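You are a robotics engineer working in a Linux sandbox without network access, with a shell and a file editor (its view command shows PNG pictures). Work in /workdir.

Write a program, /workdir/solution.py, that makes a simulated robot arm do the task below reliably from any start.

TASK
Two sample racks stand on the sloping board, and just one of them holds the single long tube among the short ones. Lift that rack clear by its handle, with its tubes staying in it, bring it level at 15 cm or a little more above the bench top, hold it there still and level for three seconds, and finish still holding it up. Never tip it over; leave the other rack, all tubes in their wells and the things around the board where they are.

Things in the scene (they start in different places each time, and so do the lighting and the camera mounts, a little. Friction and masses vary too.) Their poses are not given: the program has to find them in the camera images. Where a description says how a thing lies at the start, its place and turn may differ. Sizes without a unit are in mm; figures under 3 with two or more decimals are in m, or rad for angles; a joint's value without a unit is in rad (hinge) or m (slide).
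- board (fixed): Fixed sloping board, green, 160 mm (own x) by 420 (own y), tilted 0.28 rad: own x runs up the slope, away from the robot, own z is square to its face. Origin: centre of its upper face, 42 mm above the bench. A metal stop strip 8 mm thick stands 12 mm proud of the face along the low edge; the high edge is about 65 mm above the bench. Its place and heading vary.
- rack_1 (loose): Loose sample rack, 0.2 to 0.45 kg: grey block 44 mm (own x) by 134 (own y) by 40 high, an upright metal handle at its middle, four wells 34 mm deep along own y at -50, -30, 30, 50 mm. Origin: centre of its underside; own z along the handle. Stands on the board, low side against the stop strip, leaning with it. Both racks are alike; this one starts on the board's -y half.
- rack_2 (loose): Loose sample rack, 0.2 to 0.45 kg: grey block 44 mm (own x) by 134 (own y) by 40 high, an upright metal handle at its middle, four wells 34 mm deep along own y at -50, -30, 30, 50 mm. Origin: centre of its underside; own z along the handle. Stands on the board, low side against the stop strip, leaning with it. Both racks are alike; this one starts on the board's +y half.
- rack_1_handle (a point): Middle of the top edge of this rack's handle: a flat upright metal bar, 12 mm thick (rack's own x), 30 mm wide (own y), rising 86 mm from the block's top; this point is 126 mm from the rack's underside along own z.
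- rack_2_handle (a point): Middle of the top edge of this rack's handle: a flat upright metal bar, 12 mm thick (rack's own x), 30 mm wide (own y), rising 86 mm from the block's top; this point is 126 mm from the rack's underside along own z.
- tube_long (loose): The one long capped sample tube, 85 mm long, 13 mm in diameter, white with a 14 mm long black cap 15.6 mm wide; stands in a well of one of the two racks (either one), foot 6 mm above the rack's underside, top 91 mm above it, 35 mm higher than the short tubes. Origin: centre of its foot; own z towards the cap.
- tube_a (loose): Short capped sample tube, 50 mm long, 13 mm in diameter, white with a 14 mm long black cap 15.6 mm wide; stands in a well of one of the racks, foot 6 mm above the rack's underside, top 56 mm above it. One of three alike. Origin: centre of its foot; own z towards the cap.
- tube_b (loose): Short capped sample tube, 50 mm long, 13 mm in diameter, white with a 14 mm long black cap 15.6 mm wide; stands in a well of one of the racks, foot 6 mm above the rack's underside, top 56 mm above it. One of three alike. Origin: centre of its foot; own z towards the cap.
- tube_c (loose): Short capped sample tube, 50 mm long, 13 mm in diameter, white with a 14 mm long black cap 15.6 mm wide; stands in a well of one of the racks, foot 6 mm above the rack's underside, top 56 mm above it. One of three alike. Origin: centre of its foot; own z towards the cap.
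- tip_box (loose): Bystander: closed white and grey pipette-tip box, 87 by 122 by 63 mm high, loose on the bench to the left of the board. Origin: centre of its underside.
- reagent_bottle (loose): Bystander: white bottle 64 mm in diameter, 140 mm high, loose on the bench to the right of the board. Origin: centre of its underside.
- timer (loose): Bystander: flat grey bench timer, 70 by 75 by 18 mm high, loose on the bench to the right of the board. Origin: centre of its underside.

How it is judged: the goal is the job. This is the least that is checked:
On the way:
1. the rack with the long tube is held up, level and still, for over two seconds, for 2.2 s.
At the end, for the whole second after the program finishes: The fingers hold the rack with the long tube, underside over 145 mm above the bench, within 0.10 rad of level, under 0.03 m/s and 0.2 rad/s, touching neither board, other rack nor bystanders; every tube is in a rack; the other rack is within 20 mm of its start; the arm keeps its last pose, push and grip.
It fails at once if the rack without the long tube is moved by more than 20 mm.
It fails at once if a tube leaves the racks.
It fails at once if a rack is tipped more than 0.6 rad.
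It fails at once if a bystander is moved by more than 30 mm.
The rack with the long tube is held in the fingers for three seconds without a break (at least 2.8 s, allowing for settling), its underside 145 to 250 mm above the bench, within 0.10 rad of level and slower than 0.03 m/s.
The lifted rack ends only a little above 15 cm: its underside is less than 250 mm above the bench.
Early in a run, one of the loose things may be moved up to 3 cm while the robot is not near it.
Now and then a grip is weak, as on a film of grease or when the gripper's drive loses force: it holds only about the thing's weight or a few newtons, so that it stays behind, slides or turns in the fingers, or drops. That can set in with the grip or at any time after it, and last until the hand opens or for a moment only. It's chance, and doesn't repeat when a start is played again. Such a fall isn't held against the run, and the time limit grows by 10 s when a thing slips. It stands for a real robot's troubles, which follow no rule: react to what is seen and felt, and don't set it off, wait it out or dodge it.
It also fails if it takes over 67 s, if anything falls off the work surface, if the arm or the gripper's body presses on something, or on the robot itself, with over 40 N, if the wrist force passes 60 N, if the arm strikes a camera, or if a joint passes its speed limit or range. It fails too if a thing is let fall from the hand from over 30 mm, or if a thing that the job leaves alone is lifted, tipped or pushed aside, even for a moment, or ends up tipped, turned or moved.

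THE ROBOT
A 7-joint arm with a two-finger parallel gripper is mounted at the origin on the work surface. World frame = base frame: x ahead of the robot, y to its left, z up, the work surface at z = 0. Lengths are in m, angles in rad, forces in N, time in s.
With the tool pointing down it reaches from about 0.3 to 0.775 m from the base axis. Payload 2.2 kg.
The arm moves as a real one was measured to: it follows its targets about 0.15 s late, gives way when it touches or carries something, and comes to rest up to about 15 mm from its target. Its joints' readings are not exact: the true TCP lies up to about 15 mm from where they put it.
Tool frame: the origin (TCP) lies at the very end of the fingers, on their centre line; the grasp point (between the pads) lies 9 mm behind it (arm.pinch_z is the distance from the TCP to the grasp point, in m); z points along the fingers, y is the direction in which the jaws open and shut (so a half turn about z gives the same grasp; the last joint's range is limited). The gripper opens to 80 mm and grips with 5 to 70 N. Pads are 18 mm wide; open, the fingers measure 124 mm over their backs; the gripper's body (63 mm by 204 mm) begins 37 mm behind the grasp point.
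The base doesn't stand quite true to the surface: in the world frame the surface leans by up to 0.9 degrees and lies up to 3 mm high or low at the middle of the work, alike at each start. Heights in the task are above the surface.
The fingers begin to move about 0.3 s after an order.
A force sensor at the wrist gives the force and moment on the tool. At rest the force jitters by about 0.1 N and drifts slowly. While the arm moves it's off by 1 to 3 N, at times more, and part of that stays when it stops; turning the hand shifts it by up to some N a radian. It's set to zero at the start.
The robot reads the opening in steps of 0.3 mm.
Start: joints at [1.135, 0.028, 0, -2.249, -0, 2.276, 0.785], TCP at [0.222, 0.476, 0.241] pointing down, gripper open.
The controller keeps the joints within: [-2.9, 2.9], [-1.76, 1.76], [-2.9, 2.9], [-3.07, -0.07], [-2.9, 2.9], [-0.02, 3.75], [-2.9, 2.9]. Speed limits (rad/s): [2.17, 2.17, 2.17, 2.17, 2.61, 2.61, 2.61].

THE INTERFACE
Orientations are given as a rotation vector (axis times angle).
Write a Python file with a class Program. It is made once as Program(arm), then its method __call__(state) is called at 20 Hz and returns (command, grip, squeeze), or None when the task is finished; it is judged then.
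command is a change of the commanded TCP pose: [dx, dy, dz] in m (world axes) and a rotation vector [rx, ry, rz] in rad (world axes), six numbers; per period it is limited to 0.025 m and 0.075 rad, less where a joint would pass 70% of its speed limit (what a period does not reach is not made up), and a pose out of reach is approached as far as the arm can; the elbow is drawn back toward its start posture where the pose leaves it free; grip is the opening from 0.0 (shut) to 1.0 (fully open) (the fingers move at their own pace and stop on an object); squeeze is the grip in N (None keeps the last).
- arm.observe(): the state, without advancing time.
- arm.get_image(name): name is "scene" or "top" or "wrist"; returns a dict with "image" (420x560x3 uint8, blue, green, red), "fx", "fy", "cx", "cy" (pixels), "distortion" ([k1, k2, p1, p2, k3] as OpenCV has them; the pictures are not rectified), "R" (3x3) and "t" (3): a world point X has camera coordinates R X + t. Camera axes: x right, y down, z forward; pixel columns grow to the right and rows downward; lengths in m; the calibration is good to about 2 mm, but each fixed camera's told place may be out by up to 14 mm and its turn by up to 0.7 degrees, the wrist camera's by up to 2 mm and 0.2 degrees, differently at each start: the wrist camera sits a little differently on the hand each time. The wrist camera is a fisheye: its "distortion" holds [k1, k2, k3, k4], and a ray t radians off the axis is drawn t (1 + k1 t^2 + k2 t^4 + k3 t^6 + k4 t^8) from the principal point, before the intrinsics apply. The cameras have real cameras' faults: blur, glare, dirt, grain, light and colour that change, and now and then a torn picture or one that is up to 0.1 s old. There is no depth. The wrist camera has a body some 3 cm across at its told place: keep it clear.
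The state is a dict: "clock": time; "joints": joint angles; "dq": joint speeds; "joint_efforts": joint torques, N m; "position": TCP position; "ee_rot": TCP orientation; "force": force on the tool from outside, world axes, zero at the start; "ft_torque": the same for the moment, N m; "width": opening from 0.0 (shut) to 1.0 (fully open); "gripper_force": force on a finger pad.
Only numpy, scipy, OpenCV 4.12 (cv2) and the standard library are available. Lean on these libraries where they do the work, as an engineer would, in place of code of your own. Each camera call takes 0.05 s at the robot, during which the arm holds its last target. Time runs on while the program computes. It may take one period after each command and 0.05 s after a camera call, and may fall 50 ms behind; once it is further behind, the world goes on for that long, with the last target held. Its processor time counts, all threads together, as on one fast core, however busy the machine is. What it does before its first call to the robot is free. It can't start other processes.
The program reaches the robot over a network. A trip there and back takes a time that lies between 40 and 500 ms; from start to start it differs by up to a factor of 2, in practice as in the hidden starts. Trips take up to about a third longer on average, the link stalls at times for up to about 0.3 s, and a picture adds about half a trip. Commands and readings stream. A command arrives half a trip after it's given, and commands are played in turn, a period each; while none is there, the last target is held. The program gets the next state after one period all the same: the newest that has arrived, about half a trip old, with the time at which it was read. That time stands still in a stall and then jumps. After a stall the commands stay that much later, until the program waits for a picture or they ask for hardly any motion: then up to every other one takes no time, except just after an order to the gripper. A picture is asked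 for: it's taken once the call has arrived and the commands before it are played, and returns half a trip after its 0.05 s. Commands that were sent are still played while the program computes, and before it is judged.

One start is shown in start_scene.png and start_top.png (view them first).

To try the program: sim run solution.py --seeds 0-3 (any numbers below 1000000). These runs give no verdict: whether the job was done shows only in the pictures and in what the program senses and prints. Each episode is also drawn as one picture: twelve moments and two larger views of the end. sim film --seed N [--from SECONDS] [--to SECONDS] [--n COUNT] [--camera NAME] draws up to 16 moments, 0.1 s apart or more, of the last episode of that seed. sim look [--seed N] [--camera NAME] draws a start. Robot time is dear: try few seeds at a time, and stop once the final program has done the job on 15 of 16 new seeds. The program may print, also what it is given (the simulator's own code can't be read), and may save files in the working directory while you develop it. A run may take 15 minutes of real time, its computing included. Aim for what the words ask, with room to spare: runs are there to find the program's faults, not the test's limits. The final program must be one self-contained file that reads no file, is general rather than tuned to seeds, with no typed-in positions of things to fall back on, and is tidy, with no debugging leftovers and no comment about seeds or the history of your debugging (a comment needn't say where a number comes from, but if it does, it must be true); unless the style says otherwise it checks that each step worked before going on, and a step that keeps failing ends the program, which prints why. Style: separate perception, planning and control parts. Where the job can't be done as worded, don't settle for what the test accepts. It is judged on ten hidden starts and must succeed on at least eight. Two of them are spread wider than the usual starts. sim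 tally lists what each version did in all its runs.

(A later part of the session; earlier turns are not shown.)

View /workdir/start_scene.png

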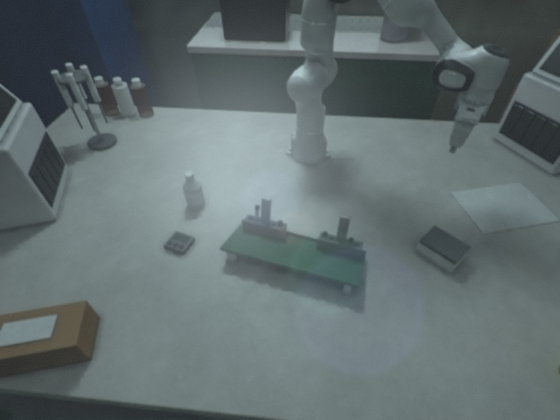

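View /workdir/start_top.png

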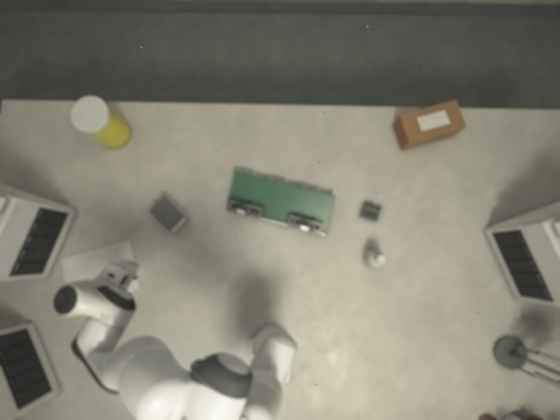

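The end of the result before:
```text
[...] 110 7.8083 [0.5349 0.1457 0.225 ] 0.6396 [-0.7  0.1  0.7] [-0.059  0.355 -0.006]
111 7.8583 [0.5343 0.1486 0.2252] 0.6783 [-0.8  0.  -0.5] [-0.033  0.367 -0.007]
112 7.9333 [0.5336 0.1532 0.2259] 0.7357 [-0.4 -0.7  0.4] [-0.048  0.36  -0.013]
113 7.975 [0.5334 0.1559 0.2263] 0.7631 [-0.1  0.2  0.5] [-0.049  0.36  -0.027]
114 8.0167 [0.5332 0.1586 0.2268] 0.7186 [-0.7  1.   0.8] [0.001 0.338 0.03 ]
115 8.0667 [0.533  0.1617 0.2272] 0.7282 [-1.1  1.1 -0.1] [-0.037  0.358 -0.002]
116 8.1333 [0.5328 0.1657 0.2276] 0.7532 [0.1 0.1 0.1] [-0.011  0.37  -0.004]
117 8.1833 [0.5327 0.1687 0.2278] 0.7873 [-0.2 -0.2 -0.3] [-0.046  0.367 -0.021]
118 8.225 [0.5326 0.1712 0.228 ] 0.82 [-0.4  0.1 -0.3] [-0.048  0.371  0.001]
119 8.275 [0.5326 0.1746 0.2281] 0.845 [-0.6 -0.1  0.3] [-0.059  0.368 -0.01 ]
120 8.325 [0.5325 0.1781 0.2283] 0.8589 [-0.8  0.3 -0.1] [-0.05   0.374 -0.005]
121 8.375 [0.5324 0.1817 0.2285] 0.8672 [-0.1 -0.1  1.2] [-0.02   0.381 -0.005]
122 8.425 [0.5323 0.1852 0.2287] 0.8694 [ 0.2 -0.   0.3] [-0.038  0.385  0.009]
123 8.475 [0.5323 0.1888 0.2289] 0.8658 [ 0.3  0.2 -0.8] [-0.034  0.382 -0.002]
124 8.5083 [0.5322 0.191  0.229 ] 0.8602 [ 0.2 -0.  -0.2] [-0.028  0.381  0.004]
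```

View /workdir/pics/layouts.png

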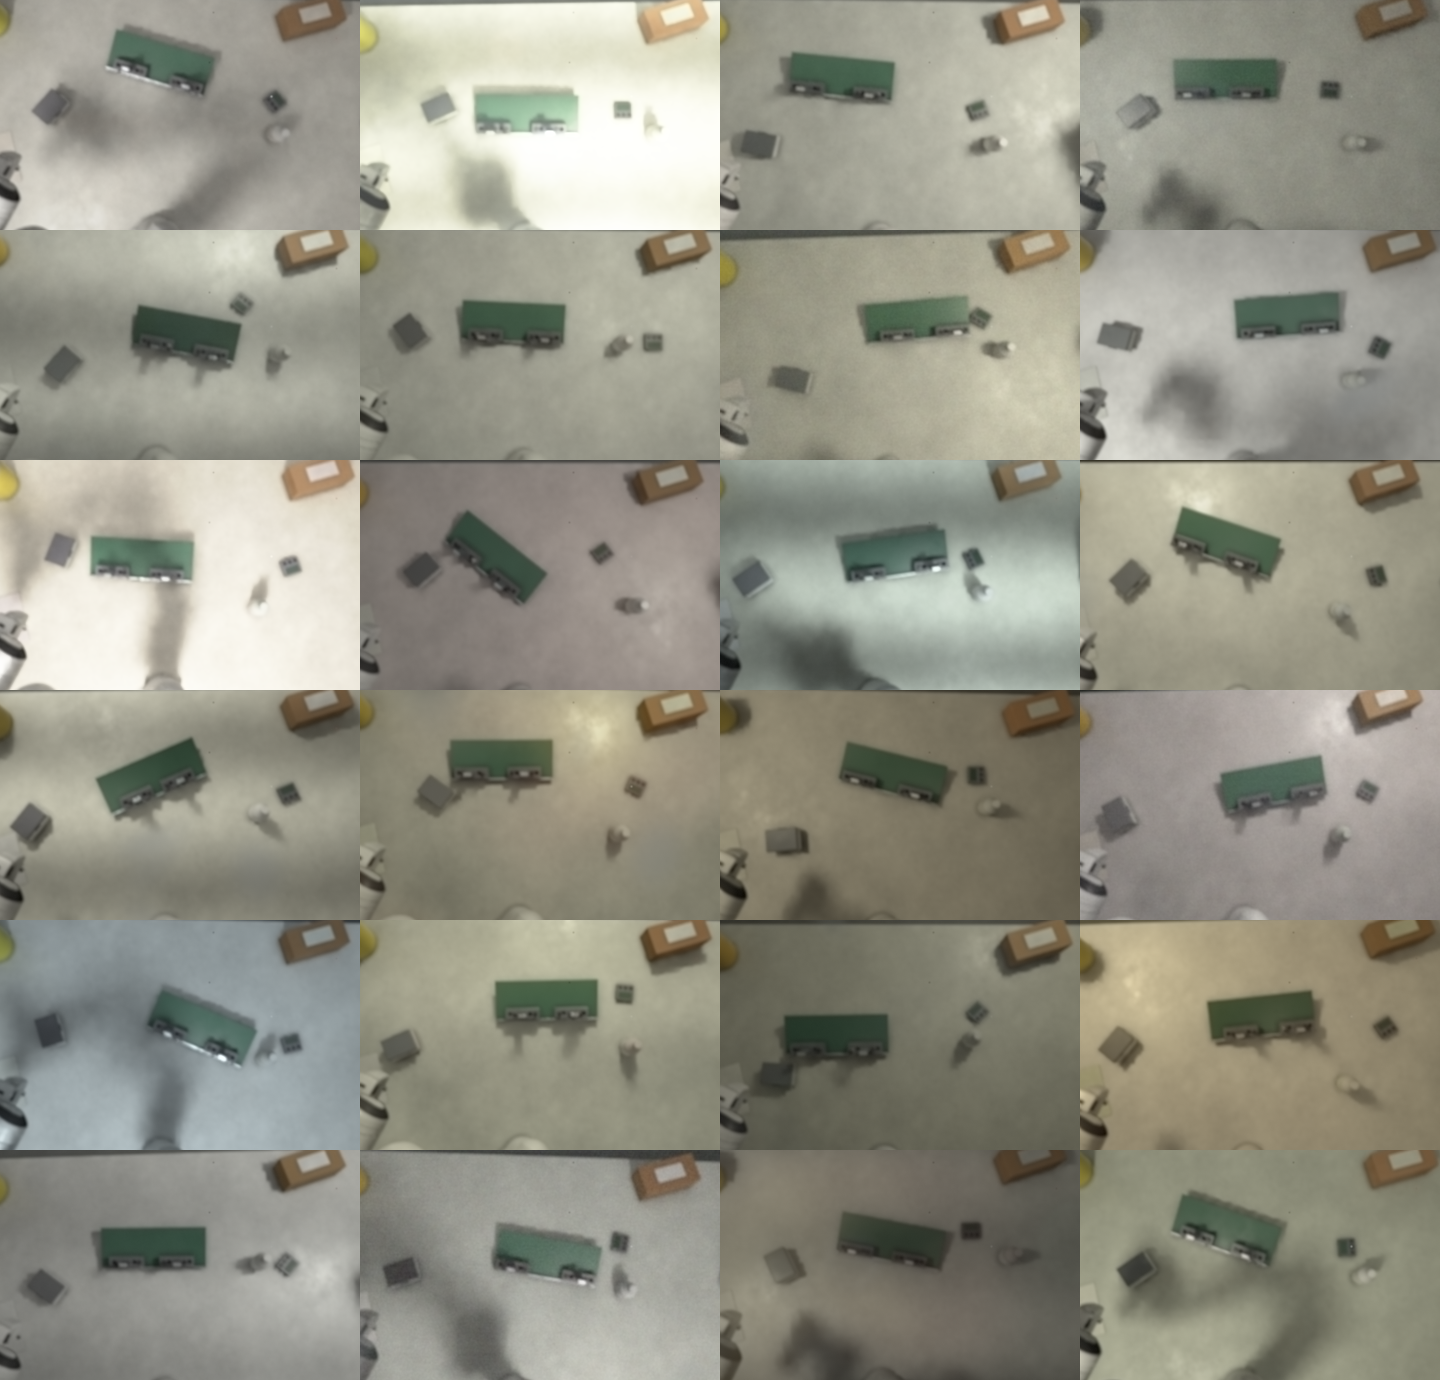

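```bash
cd /workdir; cat > solution.py <<'E'
"""Lift the sample rack that holds the long tube and hold it level above the bench.

Perception  finds the board in the top camera, then fits edge models of the board and
            the racks to wrist pictures and looks for the long tube's black cap.
Planning    turns those poses into tool poses for looking, grasping and carrying.
Control     streams smooth moves, works the gripper and watches force and grip.
Program     runs the steps, checks each one, and grasps anew if the rack slips.

Poses are 4x4 matrices in the robot's frame; lengths are in m and angles in rad.
"""
import itertools
from collections import namedtuple

import cv2
import numpy as np
from numpy.linalg import inv, norm
from scipy.optimize import least_squares
from scipy.spatial.transform import Rotation

# =============================================================================
# Geometry
# =============================================================================
SLOPE = 0.28
BOARD_HEIGHT = 0.042
BOARD_HALF_X, BOARD_HALF_Y = 0.080, 0.210
SEAT_X = -0.054                     # board x of a rack that rests against the stop strip
SEAT_HEIGHT = BOARD_HEIGHT + SEAT_X * np.sin(SLOPE)
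BLOCK_TOP, HANDLE_TOP = 0.040, 0.126
BLOCK = np.array([[-0.022, -0.067, 0.0], [0.022, 0.067, BLOCK_TOP]])
HANDLE = np.array([[-0.006, -0.015, BLOCK_TOP], [0.006, 0.015, HANDLE_TOP]])
HANDLE_THICKNESS = 0.012
WELLS_Y, WELL_HALF = (-0.05, -0.03, 0.03, 0.05), 0.007
LONG_CAP_Z = 0.084                  # middle of the long tube's cap above the rack's underside
STROKE = 0.080                      # the gripper's full opening


class Failure(Exception):
    """A step keeps failing, so the program has to end."""


class Slip(Exception):
    """The grip is weak, or the rack has moved in the fingers or left them."""


def pose(position=(0, 0, 0), rotvec=(0, 0, 0)):
    matrix = np.eye(4)
    matrix[:3, :3] = Rotation.from_rotvec(rotvec).as_matrix()
    matrix[:3, 3] = position
    return matrix


def transform(frame, points):
    return np.asarray(points) @ frame[:3, :3].T + frame[:3, 3]


def rotvec_of(frame):
    return Rotation.from_matrix(frame[:3, :3]).as_rotvec()


def heading_of(frame):
    return np.arctan2(-frame[0, 1], frame[1, 1])


def tilt_of(frame):
    return np.arccos(np.clip(frame[2, 2], -1, 1))


def levelled(frame, height):
    """The level pose with the same place and heading, at the given height."""
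    return pose((frame[0, 3], frame[1, 3], height), (0, 0, heading_of(frame)))


def separation(first, second):
    """Distance and angle between two poses."""
    between = inv(first) @ second
    return norm(between[:3, 3]), norm(rotvec_of(between))


def tool_pose(state):
    return pose(state["position"], state["ee_rot"])


def span(half, step):
    """Evenly spaced values from -half to half, zero among them."""
    count = round(half / step)
    return np.arange(-count, count + 1) * step


# =============================================================================
# Perception
# =============================================================================
Outline = namedtuple("Outline", "points tangents solids")
Fit = namedtuple("Fit", "pose support")     # support: share of the outline found in the picture

MIN_SUPPORT = 0.65
EDGE_CONTRAST = 0.1                         # step in log brightness that half counts as an edge


def make_outline(segments, spacing, solids=()):
    """Sample a thing's edges; its solid boxes may hide some of the samples."""
    points, tangents = [], []
    for start, end in np.asarray(segments, float):
        count = max(2, round(norm(end - start) / spacing))
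        points += [start + (end - start) * (k + 0.5) / count for k in range(count)]
        tangents += [(end - start) / norm(end - start)] * count
    return Outline(np.array(points), np.array(tangents), solids)


def box_edges(box):
    corners = np.unique(list(itertools.product(*np.transpose(box))), axis=0)
    return [(a, b) for a, b in itertools.combinations(corners, 2) if np.count_nonzero(a - b) == 1]


WELL_RIMS = [edge for y in WELLS_Y for edge in box_edges(
    [[-WELL_HALF, y - WELL_HALF, BLOCK_TOP], [WELL_HALF, y + WELL_HALF, BLOCK_TOP]])]
RACK_OUTLINE = make_outline(box_edges(BLOCK) + box_edges(HANDLE) + WELL_RIMS, 0.004, (BLOCK, HANDLE))
BOARD_OUTLINE = make_outline(
    [((BOARD_HALF_X, -BOARD_HALF_Y, 0), (BOARD_HALF_X, BOARD_HALF_Y, 0))]
    + [((BOARD_HALF_X, y, 0), (-0.04, y, 0)) for y in (-BOARD_HALF_Y, BOARD_HALF_Y)], 0.006)


def hidden_by(box, eye, points):
    """Which points an axis-aligned box hides from the eye, all in the box's frame."""
    rays = points - eye
    rays = np.where(np.abs(rays) < 1e-9, 1e-9, rays)
    low, high = (box[0] - eye) / rays, (box[1] - eye) / rays
    enter, leave = np.minimum(low, high).max(axis=1), np.maximum(low, high).min(axis=1)
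    return (enter < np.minimum(leave, 1.0) - 0.003) & (leave > 0)


def hand_boxes(opening):
    """Boxes in the tool frame that cover the gripper's body and fingers as the wrist camera sees them."""
    gap = opening * STROKE / 2
    finger = [[[-0.012, gap - 0.001, -0.06], [0.012, gap + 0.014, 0.002]],
              [[-0.012, gap, -0.06], [0.012, gap + 0.026, -0.022]]]
    body = [[-0.032, -0.105, -0.12], [0.032, 0.105, -0.055]]
    return np.array([body] + finger + list(np.multiply(finger, (1, -1, 1))))


class View:
    """One picture, its camera model and the robot's state when it was taken."""

    def __init__(self, shot, state):
        self.state, self.tool = state, tool_pose(state)
        self.intrinsics = np.array([[shot["fx"], 0, shot["cx"]], [0, shot["fy"], shot["cy"]], [0, 0, 1]])
        self.distortion = np.asarray(shot["distortion"], float)
        self.from_world = np.eye(4)
        self.from_world[:3, :3], self.from_world[:3, 3] = shot["R"], shot["t"]
        self.eye = inv(self.from_world)[:3, 3]

        # Logarithms make contrasts independent of exposure and of the light's colour.
        smooth = cv2.GaussianBlur(shot["image"].astype(np.float32), (0, 0), 0.9)
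        blue, green, red = cv2.split(np.log(smooth + 0.08 * np.median(smooth) + 2))
        self.light = (blue + green + red) / 3
        self.greenness = np.minimum(*(green - other - np.median(green - other) for other in (red, blue)))
        colour = 1.5 * (green - (red + blue) / 2)
        self.gradients = cv2.merge([cv2.Sobel(layer, cv2.CV_32F, dx, 1 - dx, scale=0.25)
                                    for layer in (self.light, colour) for dx in (1, 0)])

    def project(self, points):
        local = transform(self.from_world, points.reshape(-1, 3))
        local[:, 2] = np.maximum(local[:, 2], 1e-3)
        if len(self.distortion) == 4:
            rays = (local[:, :2] / local[:, 2:])[None]
            pixels = cv2.fisheye.distortPoints(rays, self.intrinsics, self.distortion)
        else:
            pixels = cv2.projectPoints(local, np.zeros(3), np.zeros(3), self.intrinsics, self.distortion)[0]
        return pixels.reshape(points.shape[:-1] + (2,))

    @staticmethod
    def sample(layer, pixels):
        """A layer's values at a two-dimensional array of pixels; zero outside the picture."""
        return cv2.remap(layer, pixels.astype(np.float32), None, cv2.INTER_LINEAR)

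    def sees(self, points):
        """Which points are inside the picture and not behind the hand."""
        pixels = self.project(points)
        seen = np.all((pixels > 3) & (pixels < np.subtract(self.light.shape[::-1], 4)), axis=1)
        eye, local = transform(inv(self.tool), self.eye), transform(inv(self.tool), points)
        for box in hand_boxes(self.state["width"]):
            seen &= ~hidden_by(box, eye, local)
        return seen

    def visible_edges(self, outline, frame):
        """The outline's visible samples, with their pixels and their normals in the picture."""
        seen = self.sees(transform(frame, outline.points))
        for box in outline.solids:
            seen &= ~hidden_by(box, transform(inv(frame), self.eye), outline.points)
        pixels = self.project(transform(frame, outline.points))[seen]
        along = self.project(transform(frame, outline.points + 0.001 * outline.tangents))[seen] - pixels
        return outline.points[seen], pixels, along[:, ::-1] * (1, -1) / norm(along, axis=1, keepdims=True)

    def edge_strength(self, pixels, normals):
        """From 0 to 1: how clearly the picture changes across the given normals."""
        gradients = self.sample(self.gradients, pixels)
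        across = gradients[..., 0::2] * normals[..., :1] + gradients[..., 1::2] * normals[..., 1:]
        along = gradients[..., 0::2] * normals[..., 1:] - gradients[..., 1::2] * normals[..., :1]
        contrast = np.maximum(norm(across, axis=-1) - 0.5 * norm(along, axis=-1), 0)
        return contrast / (contrast + EDGE_CONTRAST)


def fit_outline(view, outline, start, spread, windows):
    """Pull an outline onto the picture's edges.

    spread is how far each of the six pose values is expected to be from the start;
    windows are the search distances, in pixels, of the successive rounds.
    """
    def placed(shift):
        return start @ pose(*np.split(shift * spread, 2))

    def misses(shift):
        return np.sum((view.project(transform(placed(shift), points)) - targets) * normals, axis=1)

    def residuals(shift):
        tolerance = max(1.5, window / 2)
        return np.r_[1.5 * weights * np.arctan(misses(shift) / tolerance), shift]

    best = np.zeros(6)
    for window in windows:
        points, pixels, normals = view.visible_edges(outline, placed(best))
        if len(points) < 30:
            return Fit(start, 0.0)
        offsets = span(window + 0.25, 0.25)
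        profiles = view.edge_strength(pixels[:, None] + offsets[:, None] * normals[:, None], normals[:, None])
        inner, offsets = profiles[:, 1:-1], offsets[1:-1]
        peaks = inner * (inner >= profiles[:, :-2]) * (inner > profiles[:, 2:])
        chosen = np.argmax(peaks * np.exp(-0.5 * (offsets / window) ** 2), axis=1)
        weights = peaks[np.arange(len(points)), chosen]
        targets = pixels + offsets[chosen, None] * normals
        best = least_squares(residuals, best, max_nfev=5).x
    return Fit(placed(best), np.mean((np.abs(misses(best)) < 1.5) & (weights > 0.25)))


def match_board(view, plane, half_x, half_y, turns):
    """Best placement on the plane of a board-sized green patch, and how green it is (0 to 1)."""
    cell, fully_green, rim_width = 0.006, 0.15, 0.025
    xs, ys = span(half_x, cell), span(half_y, cell)
    grid = np.stack(np.broadcast_arrays(xs[None, :], ys[:, None], 0.0), axis=-1)
    green = np.clip(view.sample(view.greenness, view.project(transform(plane, grid))) / fully_green, 0, 1)
    u, v = np.meshgrid(span(0.26, cell), span(0.26, cell))
    matches = []
    for turn in turns:
        x, y = np.cos(turn) * u + np.sin(turn) * v, np.cos(turn) * v - np.sin(turn) * u
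        beyond_edge = np.maximum(np.abs(x) - BOARD_HALF_X, np.abs(y) - BOARD_HALF_Y)
        face = (beyond_edge < 0) & (x > SEAT_X + BLOCK[1, 0])
        rim = (beyond_edge > 0) & (beyond_edge < rim_width)
        kernel = (face / face.sum() - rim / rim.sum()).astype(np.float32)
        _, score, _, (i, j) = cv2.minMaxLoc(cv2.filter2D(green, -1, kernel, borderType=cv2.BORDER_CONSTANT))
        matches.append((score, xs[i], ys[j], turn))
    score, x, y, turn = max(matches)
    return Fit(levelled(plane @ pose((x, y, 0), (0, 0, turn)), plane[2, 3]) @ pose(rotvec=(0, -SLOPE, 0)), score)


def spot_board(view):
    """Rough pose of the board from a fixed camera, searched for all over the arm's reach."""
    fit = match_board(view, pose((0.55, 0, BOARD_HEIGHT)), 0.4, 0.6, span(1.2, 0.05))
    return fit.pose if fit.support > 0.2 else None


def find_board(view, guess):
    """Pose of the board from a wrist picture."""
    rough = match_board(view, guess, 0.2, 0.32, span(0.2, 0.025)).pose
    starts = [guess] + [rough @ pose((0, y, 0)) for y in (-0.015, 0, 0.015)]
    spread = (0.012, 0.02, 0.01, 0.01, 0.01, 0.05)
    fit = max((fit_outline(view, BOARD_OUTLINE, start, spread, (14, 7, 3, 2)) for start in starts),
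              key=lambda fit: fit.support)
    return fit.pose if fit.support > MIN_SUPPORT else None


def search_rack(view, seeds, shifts, spread):
    """Try each seed pose at each shift (in its own frame), and fit the most promising ones."""
    placements = []
    for seed in seeds:
        points, _, normals = view.visible_edges(RACK_OUTLINE, seed)
        if len(points) < 60:
            continue
        pixels = view.project(transform(seed, points[::2] + shifts[:, None]))
        scores = view.edge_strength(pixels, normals[::2]).mean(axis=1)
        placements.append((scores.max(), seed @ pose(shifts[scores.argmax()])))
    placements.sort(key=lambda placement: -placement[0])
    fits = [fit_outline(view, RACK_OUTLINE, start, spread, (4, 3, 2)) for _, start in placements[:2]]
    fit = max(fits, key=lambda fit: fit.support, default=Fit(None, 0.0))
    return fit.pose if fit.support > MIN_SUPPORT else None


def find_standing_rack(view, guesses, reach, turn, step=0.002):
    """Pose of a rack that stands within reach (own x, y) and turn of one of the guesses."""
    seeds = [guess @ pose(rotvec=(0, 0, angle)) for guess in guesses for angle in span(turn, 0.05)]
    shifts = np.array(list(itertools.product(span(reach[0], step), span(reach[1], step), [0.0])))
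    return search_rack(view, seeds, shifts, (0.004, 0.004, 0.005, 0.02, 0.02, 0.03))


def find_rack_on_half(view, board, side):
    """Pose of the rack on the board's +y (side 1) or -y (side -1) half."""
    guesses = [board @ pose((SEAT_X + 0.01, side * y, 0)) for y in (0.07, 0.11, 0.15)]
    return find_standing_rack(view, guesses, (0.022, 0.022), 0.1)


def find_held_rack(view, in_hand):
    """Pose of the rack in the tool frame, allowing for it to have slid or swung between the pads."""
    seeds = [view.tool @ pose(rotvec=(0, angle, 0)) @ in_hand for angle in span(0.24, 0.04)]
    shifts = np.array(list(itertools.product([0.0], span(0.004, 0.002), np.arange(-0.036, 0.004, 0.003))))
    rack = search_rack(view, seeds, shifts, (0.002, 0.004, 0.005, 0.04, 0.015, 0.015))
    return None if rack is None else inv(view.tool) @ rack


def long_tube_evidence(view, rack):
    """How much darker than its surroundings the darkest place for a long tube's cap is (log ratio)."""
    eye = transform(inv(rack), view.eye)
    arc = np.linspace(-0.2, np.pi + 0.2, 15)
    evidence = [0.0]
    for y in WELLS_Y:
        centre = np.array([0, y, LONG_CAP_Z])
        sight = (centre - eye) / norm(centre - eye)
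        right = np.cross(sight, (0, 0, 1))
        right /= norm(right)
        up = np.cross(right, sight)
        cap = centre + 0.004 * np.array([i * right + j * up for i in (-1, 0, 1) for j in (-1, 0, 1)])
        around = centre + 0.013 * np.outer(np.cos(arc), right) + 0.016 * np.outer(np.sin(arc), up)
        levels = []
        for points in (cap, around):
            # Prolonging the rays also leaves out points that have the handle behind them.
            clear = view.sees(transform(rack, points)) & ~hidden_by(HANDLE, eye, 2 * points - eye)
            levels.append(view.sample(view.light, view.project(transform(rack, points))[None])[0, clear])
        if min(map(len, levels)) >= 4:
            evidence.append(np.percentile(levels[1], 25) - np.median(levels[0]))
    return max(evidence)


# =============================================================================
# Planning
# =============================================================================
GRASP_DEPTH = 0.035                 # fingertips below the handle's top edge
HOVER_GAP = 0.030                   # fingertips above it, for the look before a grasp
TRIAL_LIFT = 0.025
CARRY_HEIGHT, HOLD_HEIGHT = 0.085, 0.170    # the rack's underside above the bench
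POINT_DOWN = pose(rotvec=(np.pi, 0, 0))


def survey_pose(board, side):
    """Tool pose from which the wrist camera sees one rack's tubes obliquely, against the bench."""
    camera_aside = 0.02
    return levelled(board, 0.0) @ pose((-0.06, side * 0.11 - camera_aside, 0.225)) @ POINT_DOWN


def handle_pose(rack, gap):
    """Tool pose along the handle, jaws facing its flats, fingertips `gap` above its top edge."""
    return rack @ pose((0, 0, HANDLE_TOP + gap), (0, 0, np.pi / 2)) @ POINT_DOWN


def raised(frame, height):
    return pose((0, 0, height)) @ frame


def clear_spot(board, rack, bench):
    """Level rack pose on the bench in front of the board's middle, on the rack's own side.

    The bystanders stand beside the board, and a rack that slips here meets flat ground.
    """
    base = levelled(board, bench)
    side = np.sign(transform(inv(base), rack[:3, 3])[1])
    return base @ pose((-0.145, side * 0.06, 0))


def board_seat_near(board, rack):
    """Pose against the stop strip that is nearest to the rack."""
    return board @ pose((SEAT_X, transform(inv(board), rack[:3, 3])[1], 0))


# =============================================================================
# Control
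# =============================================================================
PERIOD = 0.05
SQUEEZE = 60.0
FORCE_LIMIT = 15.0
AT_REST = 0.03                      # joint speed, rad/s
FREE, CAREFUL, GENTLE = (0.22, 0.8), (0.09, 0.35), (0.04, 0.2)     # mean speeds: m/s, rad/s


class Robot:
    """Motion, gripper and cameras. Methods that take time are generators of commands."""

    def __init__(self, arm):
        self.arm = arm
        self.state = None
        self.opening = 1.0

    @property
    def tool(self):
        return tool_pose(self.state)

    @property
    def clock(self):
        return self.state["clock"]

    def has_handle(self):
        return abs(self.state["width"] * STROKE - HANDLE_THICKNESS) < 0.004

    def check_grip(self):
        if not self.has_handle():
            raise Slip("the handle is not between the pads")
        if self.state["gripper_force"] < 0.3 * SQUEEZE:
            raise Slip("the grip has lost its force")

    def pause(self, seconds):
        for _ in range(round(seconds / PERIOD)):
            yield np.zeros(6), self.opening, SQUEEZE

    def wait_until(self, condition, timeout):
        """Wait until three fresh readings in a row meet the condition; say whether they did."""
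        deadline, last, streak = self.clock + timeout, self.clock, 0
        while streak < 3 and self.clock < deadline:
            yield from self.pause(PERIOD)
            if self.clock > last:
                last, streak = self.clock, streak + 1 if condition() else 0
        return streak >= 3

    def at_rest(self):
        return np.abs(self.state["dq"]).max() < AT_REST

    def settle(self):
        yield from self.pause(0.5)
        yield from self.wait_until(self.at_rest, 2.0)

    def move(self, goal, speeds, watch=None):
        """Move smoothly from rest to the goal; stop short if pushed back or if watch() says so."""
        travel = np.r_[goal[:3, 3] - self.tool[:3, 3], rotvec_of(goal @ inv(self.tool))]
        duration = max(norm(travel[:3]) / speeds[0], norm(travel[3:]) / speeds[1], 0.3)
        progress = (1 - np.cos(np.linspace(0, np.pi, round(duration / PERIOD) + 1))) / 2
        force = self.state["force"]
        for share in np.diff(progress):
            push = self.state["force"] - force
            blocked = norm(push) > FORCE_LIMIT and push @ travel[:3] < 0
            if blocked or (watch and watch()):
                return
            yield travel * share, self.opening, SQUEEZE

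    def look(self, camera="wrist", delay=0.4):
        """Take a picture once the arm is at rest; commands sent before it are played first."""
        yield from self.pause(delay)
        for _ in range(4):
            shot = self.arm.get_image(camera)
            self.state = self.arm.observe()
            if self.at_rest():
                break
        return View(shot, self.state)

    def close(self):
        self.opening = 0.0
        yield from self.wait_until(
            lambda: self.state["width"] < 0.05 or (self.has_handle() and self.state["gripper_force"] > 0.6 * SQUEEZE), 3.0)

    def open(self):
        self.opening = 1.0
        if not (yield from self.wait_until(lambda: self.state["width"] > 0.9, 4.0)):
            raise Failure("the gripper does not open")


# =============================================================================
# The task
# =============================================================================
TRIES = 3
GRASP_TRIES = 4
HOLD_SECONDS = 3.4


class Program:
    def __init__(self, arm):
        self.robot = Robot(arm)
        self.board = None
        self.bench = None           # the bench's height in the robot's frame
        self.rack = None            # latest pose of the rack with the long tube
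        self.other_rack = None
        self.in_hand = None         # latest pose of the rack in the tool frame
        self.gripped = None         # that pose when the fingers closed
        self.ground = None          # rack pose in which to put it down if it slips
        self.steps = self.run()

    def __call__(self, state):
        self.robot.state = state
        try:
            return next(self.steps, None)
        except Failure as failure:
            self.report(f"stopped: {failure}")
            return None

    def report(self, message):
        print(f"{self.robot.clock:5.1f} s  {message}")

    def run(self):
        yield from self.locate_board()
        yield from self.choose_rack()
        for _ in range(GRASP_TRIES):
            yield from self.approach()
            try:
                yield from self.grasp()
                yield from self.lift()
                yield from self.hold()
                return
            except Slip as slip:
                self.report(f"slip: {slip}")
                yield from self.put_down()
        raise Failure(f"the rack slipped in each of {GRASP_TRIES} grasps")

    def observe(self, find, what, camera="wrist", delay=0.4):
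        """Take pictures until find(view) gives a result; return the view and the result."""
        for attempt in range(TRIES):
            view = yield from self.robot.look(camera, 0 if attempt else delay)
            result = find(view)
            if result is not None:
                return view, result
        raise Failure(f"cannot find {what} in the {camera} camera")

    # ---- finding the rack

    def locate_board(self):
        try:
            _, self.board = yield from self.observe(spot_board, "the board", "top", delay=0)
        except Failure:
            _, self.board = yield from self.observe(spot_board, "the board", "scene", delay=0)

    def survey(self, side):
        """Look at one half of the board; return its rack and the evidence of a long tube in it."""
        def find(view):
            board = find_board(view, self.board)
            if board is None:
                return None
            self.board = board
            return find_rack_on_half(view, board, side)

        for attempt in range(TRIES):
            yield from self.robot.move(survey_pose(self.board, side) @ pose((0.015 * attempt, 0, 0)), FREE)
            view = yield from self.robot.look()
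            rack = find(view)
            if rack is not None:
                return rack, long_tube_evidence(view, rack)
        raise Failure("cannot make out the board and its racks in the wrist camera")

    def choose_rack(self):
        racks, evidence = {}, {}
        for side in (1, -1) * TRIES:
            racks[side], evidence[side] = yield from self.survey(side)
            chosen = max(evidence, key=evidence.get)
            if len(evidence) == 2 and evidence[chosen] - max(evidence[-chosen], 0.1) > 0.2:
                self.rack, self.other_rack = racks[chosen], racks[-chosen]
                self.bench = self.board[2, 3] - BOARD_HEIGHT
                self.report(f"the long tube is on the board's {'+' if chosen > 0 else '-'}y half "
                            f"(evidence {evidence[chosen]:.2f} against {evidence[-chosen]:.2f})")
                return
        raise Failure("cannot tell which rack holds the long tube")

    def find_rack_again(self, view):
        """The chosen rack near its last pose, or else wherever nearby it may have come to stand."""
        rack = find_standing_rack(view, [self.rack], (0.014, 0.014), 0.05)
        if rack is None:
            guesses = [board_seat_near(self.board, self.rack), levelled(self.rack, self.bench)]
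            rack = find_standing_rack(view, guesses, (0.05, 0.05), 0.4, step=0.003)
        if rack is None or separation(rack, self.other_rack)[0] < 0.05:
            return None
        return rack

    # ---- grasping

    def approach(self):
        """Bring the open fingers around the handle, correcting by sight at each stop."""
        for gap, speeds, distance, angle in ((HOVER_GAP, FREE, 0.02, 0.12), (-GRASP_DEPTH, CAREFUL, 0.003, 0.03)):
            for attempt in range(TRIES + 1):
                yield from self.robot.move(handle_pose(self.rack, gap), speeds)
                view, self.rack = yield from self.observe(self.find_rack_again, "the rack standing upright")
                off, turned = separation(view.tool, handle_pose(self.rack, gap))
                slack = 1 + attempt / 3
                if off < distance * slack and turned < angle * slack:
                    break
            else:
                raise Failure("cannot line the fingers up with the handle")

    def grasp(self):
        self.ground = self.rack
        yield from self.robot.close()
        self.gripped = self.in_hand = inv(self.robot.tool) @ self.rack
        self.robot.check_grip()
        self.gripped = yield from self.see_rack_in_hand(delay=0)
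        self.report("grasped the handle")

    def see_rack_in_hand(self, delay):
        try:
            view, self.in_hand = yield from self.observe(self.find_in_hand, "the held rack", delay=delay)
        except Failure as failure:
            raise Slip(failure) from None
        self.rack = view.tool @ self.in_hand
        return self.in_hand

    def find_in_hand(self, view):
        self.robot.check_grip()
        return find_held_rack(view, self.in_hand)

    def check_rack_in_hand(self, delay=0.4):
        """Look at the held rack and raise Slip if it has moved since the fingers closed."""
        yield from self.see_rack_in_hand(delay)
        at_pads = inv(handle_pose(np.eye(4), -GRASP_DEPTH))
        slid, turned = separation(self.gripped @ inv(at_pads), self.in_hand @ inv(at_pads))
        if slid > 0.005 or turned > 0.07:
            raise Slip(f"the rack moved {1000 * slid:.0f} mm and {turned:.2f} rad in the fingers")

    # ---- lifting and holding

    def carry(self, rack_goal, speeds):
        yield from self.robot.move(rack_goal @ inv(self.in_hand), speeds, watch=self.robot.check_grip)
        yield from self.check_rack_in_hand()

    def lift(self):
        yield from self.carry(raised(self.rack, TRIAL_LIFT), GENTLE)
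        if tilt_of(self.ground) > SLOPE / 2:
            self.ground = clear_spot(self.board, self.rack, self.bench)
        else:
            self.ground = levelled(self.ground, self.bench)
        yield from self.carry(raised(self.ground, CARRY_HEIGHT), CAREFUL)
        yield from self.carry(raised(self.ground, HOLD_HEIGHT), CAREFUL)

    def hold(self):
        """Level the rack at its height, then watch it until it has been still for long enough."""
        for _ in range(2 * TRIES):
            height, tilt = self.rack[2, 3] - self.bench, tilt_of(self.rack)
            if abs(height - HOLD_HEIGHT) > 0.01 or tilt > 0.035:
                yield from self.carry(levelled(self.rack, self.bench + HOLD_HEIGHT), GENTLE)
            elif (yield from self.stays_still()):
                self.report(f"held for {HOLD_SECONDS} s at {1000 * height:.0f} mm, {tilt:.3f} rad from level")
                return
        raise Failure("cannot bring the rack to rest, level and at its height")

    def stays_still(self):
        start, since = self.rack, self.robot.clock
        while self.robot.clock < since + HOLD_SECONDS:
            yield from self.check_rack_in_hand(delay=PERIOD)
            moved, turned = separation(start, self.rack)
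            if moved > 0.002 or turned > 0.03:
                return False
        return True

    # ---- recovering from a slip

    def put_down(self):
        """Stand the rack on the ground if it is still in the fingers, and open them."""
        robot = self.robot

        def dropped():
            return not robot.has_handle()

        yield from robot.settle()
        self.rack = robot.tool @ self.in_hand
        if not dropped():
            # Stop with the fingertips above a standing handle's top, in case the rack falls on the way.
            goal = self.ground @ inv(self.in_hand)
            above = handle_pose(self.ground, 0.012)[2, 3] - goal[2, 3]
            if robot.tool[2, 3] > goal[2, 3] + above:
                yield from robot.move(raised(goal, above), FREE, watch=dropped)
                yield from robot.settle()
            yield from robot.move(raised(goal, -0.002), GENTLE, watch=dropped)
            yield from robot.settle()
            self.rack = self.ground
        yield from robot.open()
        _, self.rack = yield from self.observe(self.find_rack_again, "the rack standing upright", delay=0)
E
cat > dev/mk.py <<'E'
"""Build dev/run.py: the solution plus recording (and optional fault injection)."""
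import sys
src=open('solution.py').read()
extra='''
import pickle, time, os
INJECT=%r
_P=Program
_fo=fit_outline
_fits=[]
_shots=[]
def fit_outline(view,outline,start,spread,windows):
    f=_fo(view,outline,start,spread,windows); _fits.append((len(_shots)-1,outline is RACK_OUTLINE,f.pose,f.support)); return f
class Rec:
    def __init__(s,arm): s.arm=arm
    def observe(s): return s.arm.observe()
    def get_image(s,n):
        im=s.arm.get_image(n); _shots.append((n,im,s.arm.observe())); return im
class Program(_P):
    def __init__(s,arm):
        super().__init__(Rec(arm)); s.log=[]; s.msgs=[]; s.t0=None; s.done=False
    def report(s,m):
        s.msgs.append((s.robot.clock,m)); super().report(m)
        if m.startswith("grasped") and s.t0 is None: s.t0=s.robot.clock
    def __call__(s,st):
        out=super().__call__(st); s.log.append((st,out))
        if INJECT and out is not None and s.t0 is not None and not s.done:
            kind,t,dur=INJECT
            if st["clock"]>s.t0+t:
                if out[1]>0.5: s.done=True
                else:
                    s.n=getattr(s,"n",0)+1
                    if s.n<=dur: out=(out[0],0.3,out[2]) if kind=="open" else (out[0],out[1],5.0)
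        if out is None:
            name="data/r_%%d.pkl"%%(time.time()*1000); print(name)
            pickle.dump((_shots,s.log,_fits,s.msgs,s.board,s.bench),open(name,"wb"))
        return out
'''%(eval(sys.argv[1]) if len(sys.argv)>1 else None,)
open('dev/run.py','w').write(src+extra)
E
cat > dev/t2.py <<'E'
import sys,pickle,glob,time; sys.path.insert(0,'.')
from solution import *
import solution as S
_fo=S.fit_outline
def fo(*a):
    f=_fo(*a); print('%.2f'%f.support,end=' '); return f
S.fit_outline=fo
np.set_printoptions(precision=4,suppress=True)
for k,f in enumerate(sorted(glob.glob('data/p1_*'))):
    shots=pickle.load(open(f,'rb'))[0]
    t=time.time(); B=spot_board(View(*shots[0][1:])); B2=spot_board(View(*shots[1][1:])); print(k,B[:3,3],heading_of(B),B2[:3,3],heading_of(B2),time.time()-t)
    for n,im,st in shots[2:4]:
        t=time.time(); v=View(im,st); B=find_board(v,B); print('  b',B[:3,3],time.time()-t); R=[]
        for sg in (1,-1):
            t=time.time(); T=find_rack_on_half(v,B,sg); R.append(T)
            print('   r',None if T is None else ((inv(B)@T)[:3,3],long_tube_evidence(v,T)),time.time()-t)
    for i in (4,5,6,7):
        t=time.time(); T=find_standing_rack(View(*shots[i][1:]),[R[(i-4)//2]],(0.014,0.014),0.05); print('   c',None if T is None else T[:3,3],time.time()-t)
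E
OMP_NUM_THREADS=1 python3 dev/t2.py
```

```text
0 [ 0.622 -0.03   0.042] 0.30000000000000004 [ 0.616 -0.024  0.042] 0.30000000000000004 0.25359582901000977
0.99 0.98 0.98 0.98   b [ 0.62   -0.0341  0.05  ] 0.10204434394836426
0.89 0.89    r (array([-0.0547,  0.1263, -0.0007]), np.float32(1.7820985)) 0.21146249771118164
0.85 0.85    r (array([-0.0533, -0.1083,  0.0067]), np.float32(0.08699083)) 0.2046663761138916
0.99 0.87 0.99 0.99   b [ 0.619  -0.0302  0.0481] 0.09196209907531738
0.82 0.83    r (array([-0.0531,  0.1254,  0.0001]), np.float32(0.0027246475)) 0.19635963439941406
0.75 0.76    r (array([-0.0536, -0.1103,  0.0056]), np.float32(0.46374202)) 0.17615795135498047
0.89 0.87    c [0.5366 0.0772 0.0376] 0.05274486541748047
0.88 0.85    c [0.5382 0.0784 0.0368] 0.0549471378326416
0.82 0.81    c [ 0.5992 -0.15    0.0403] 0.04681110382080078
0.87 0.87    c [ 0.5997 -0.1494  0.0396] 0.05035829544067383
1 [0.652 0.144 0.042] 0.14999999999999997 [0.658 0.12  0.042] 0.14999999999999997 0.22640585899353027
0.66 0.84 1.00 1.00   b [0.6584 0.1097 0.0544] 0.09112715721130371
0.87 0.85    r (array([-0.0561,  0.1154, -0.0035]), np.float32(0.008882999)) 0.17700433731079102
0.87 0.86    r (array([-0.0567, -0.1136, -0.0008]), np.float32(2.3372297)) 0.19097065925598145
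1.00 1.00 1.00 0.86   b [0.658  0.1136 0.0515] 0.08869290351867676
0.84 0.86    r (array([-0.0538,  0.1129,  0.0012]), np.float32(0.21895266)) 0.2038280963897705
0.92 0.92    r (array([-0.0544, -0.1144, -0.    ]), np.float32(1.3670983)) 0.19866180419921875
0.86 0.87    c [0.5942 0.2182 0.0394] 0.052075862884521484
0.83 0.83    c [0.5938 0.2197 0.0395] 0.052892208099365234
0.89 0.89    c [ 0.6224 -0.0063  0.0381] 0.04829978942871094
0.87 0.86    c [ 0.6218 -0.0057  0.039 ] 0.05007791519165039
2 [0.592 0.036 0.042] -0.14999999999999997 [0.568 0.048 0.042] -0.14999999999999997 0.2100207805633545
1.00 1.00 1.00 1.00   b [0.579  0.0231 0.0509] 0.08854317665100098
0.89 0.89    r (array([-0.0562,  0.1019, -0.0021]), np.float32(1.4443748)) 0.18437600135803223
0.91 0.91    r (array([-0.0545, -0.0967,  0.0016]), 0.0) 0.17548346519470215
1.00 1.00 1.00 1.00   b [0.5789 0.0267 0.0492] 0.09791111946105957
0.84 0.84    r (array([-0.0538,  0.0996,  0.0008]), np.float32(0.82792854)) 0.20991969108581543
0.88 0.89    r (array([-0.0537, -0.0981,  0.0012]), np.float32(0.5220318)) 0.2032604217529297
0.74 0.72    c [0.5469 0.1337 0.0375] 0.05437660217285156
0.73 0.69    c [0.5466 0.1341 0.0377] 0.057973384857177734
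0.88 0.88    c [ 0.5173 -0.0621  0.0361] 0.0534515380859375
0.86 0.86    c [ 0.5169 -0.0613  0.0365] 0.0536351203918457
3 [ 0.616 -0.108  0.042] -0.3999999999999999 [ 0.58  -0.096  0.042] -0.35000000000000003 0.2187340259552002
1.00 0.80 0.98 0.96   b [ 0.5983 -0.1021  0.0517] 0.08805513381958008
0.84 0.86    r (array([-0.0556,  0.1115,  0.0005]), np.float32(0.0026717186)) 0.19883513450622559
0.91 0.91    r (array([-0.0555, -0.0913, -0.0005]), 0.0) 0.1918184757232666
1.00 1.00 1.00 1.00   b [ 0.5989 -0.0987  0.0502] 0.09177136421203613
0.85 0.84    r (array([-0.0545,  0.1099,  0.0024]), np.float32(0.509882)) 0.18815207481384277
0.86 0.86    r (array([-0.0532, -0.0921,  0.0002]), np.float32(0.5095291)) 0.1951291561126709
0.84 0.84    c [0.5902 0.0213 0.04  ] 0.05200505256652832
0.76 0.75    c [0.5907 0.022  0.0398] 0.05285954475402832
0.80 0.80    c [ 0.5226 -0.169   0.0384] 0.04967308044433594
0.88 0.88    c [ 0.5231 -0.1685  0.0383] 0.048743486404418945
```

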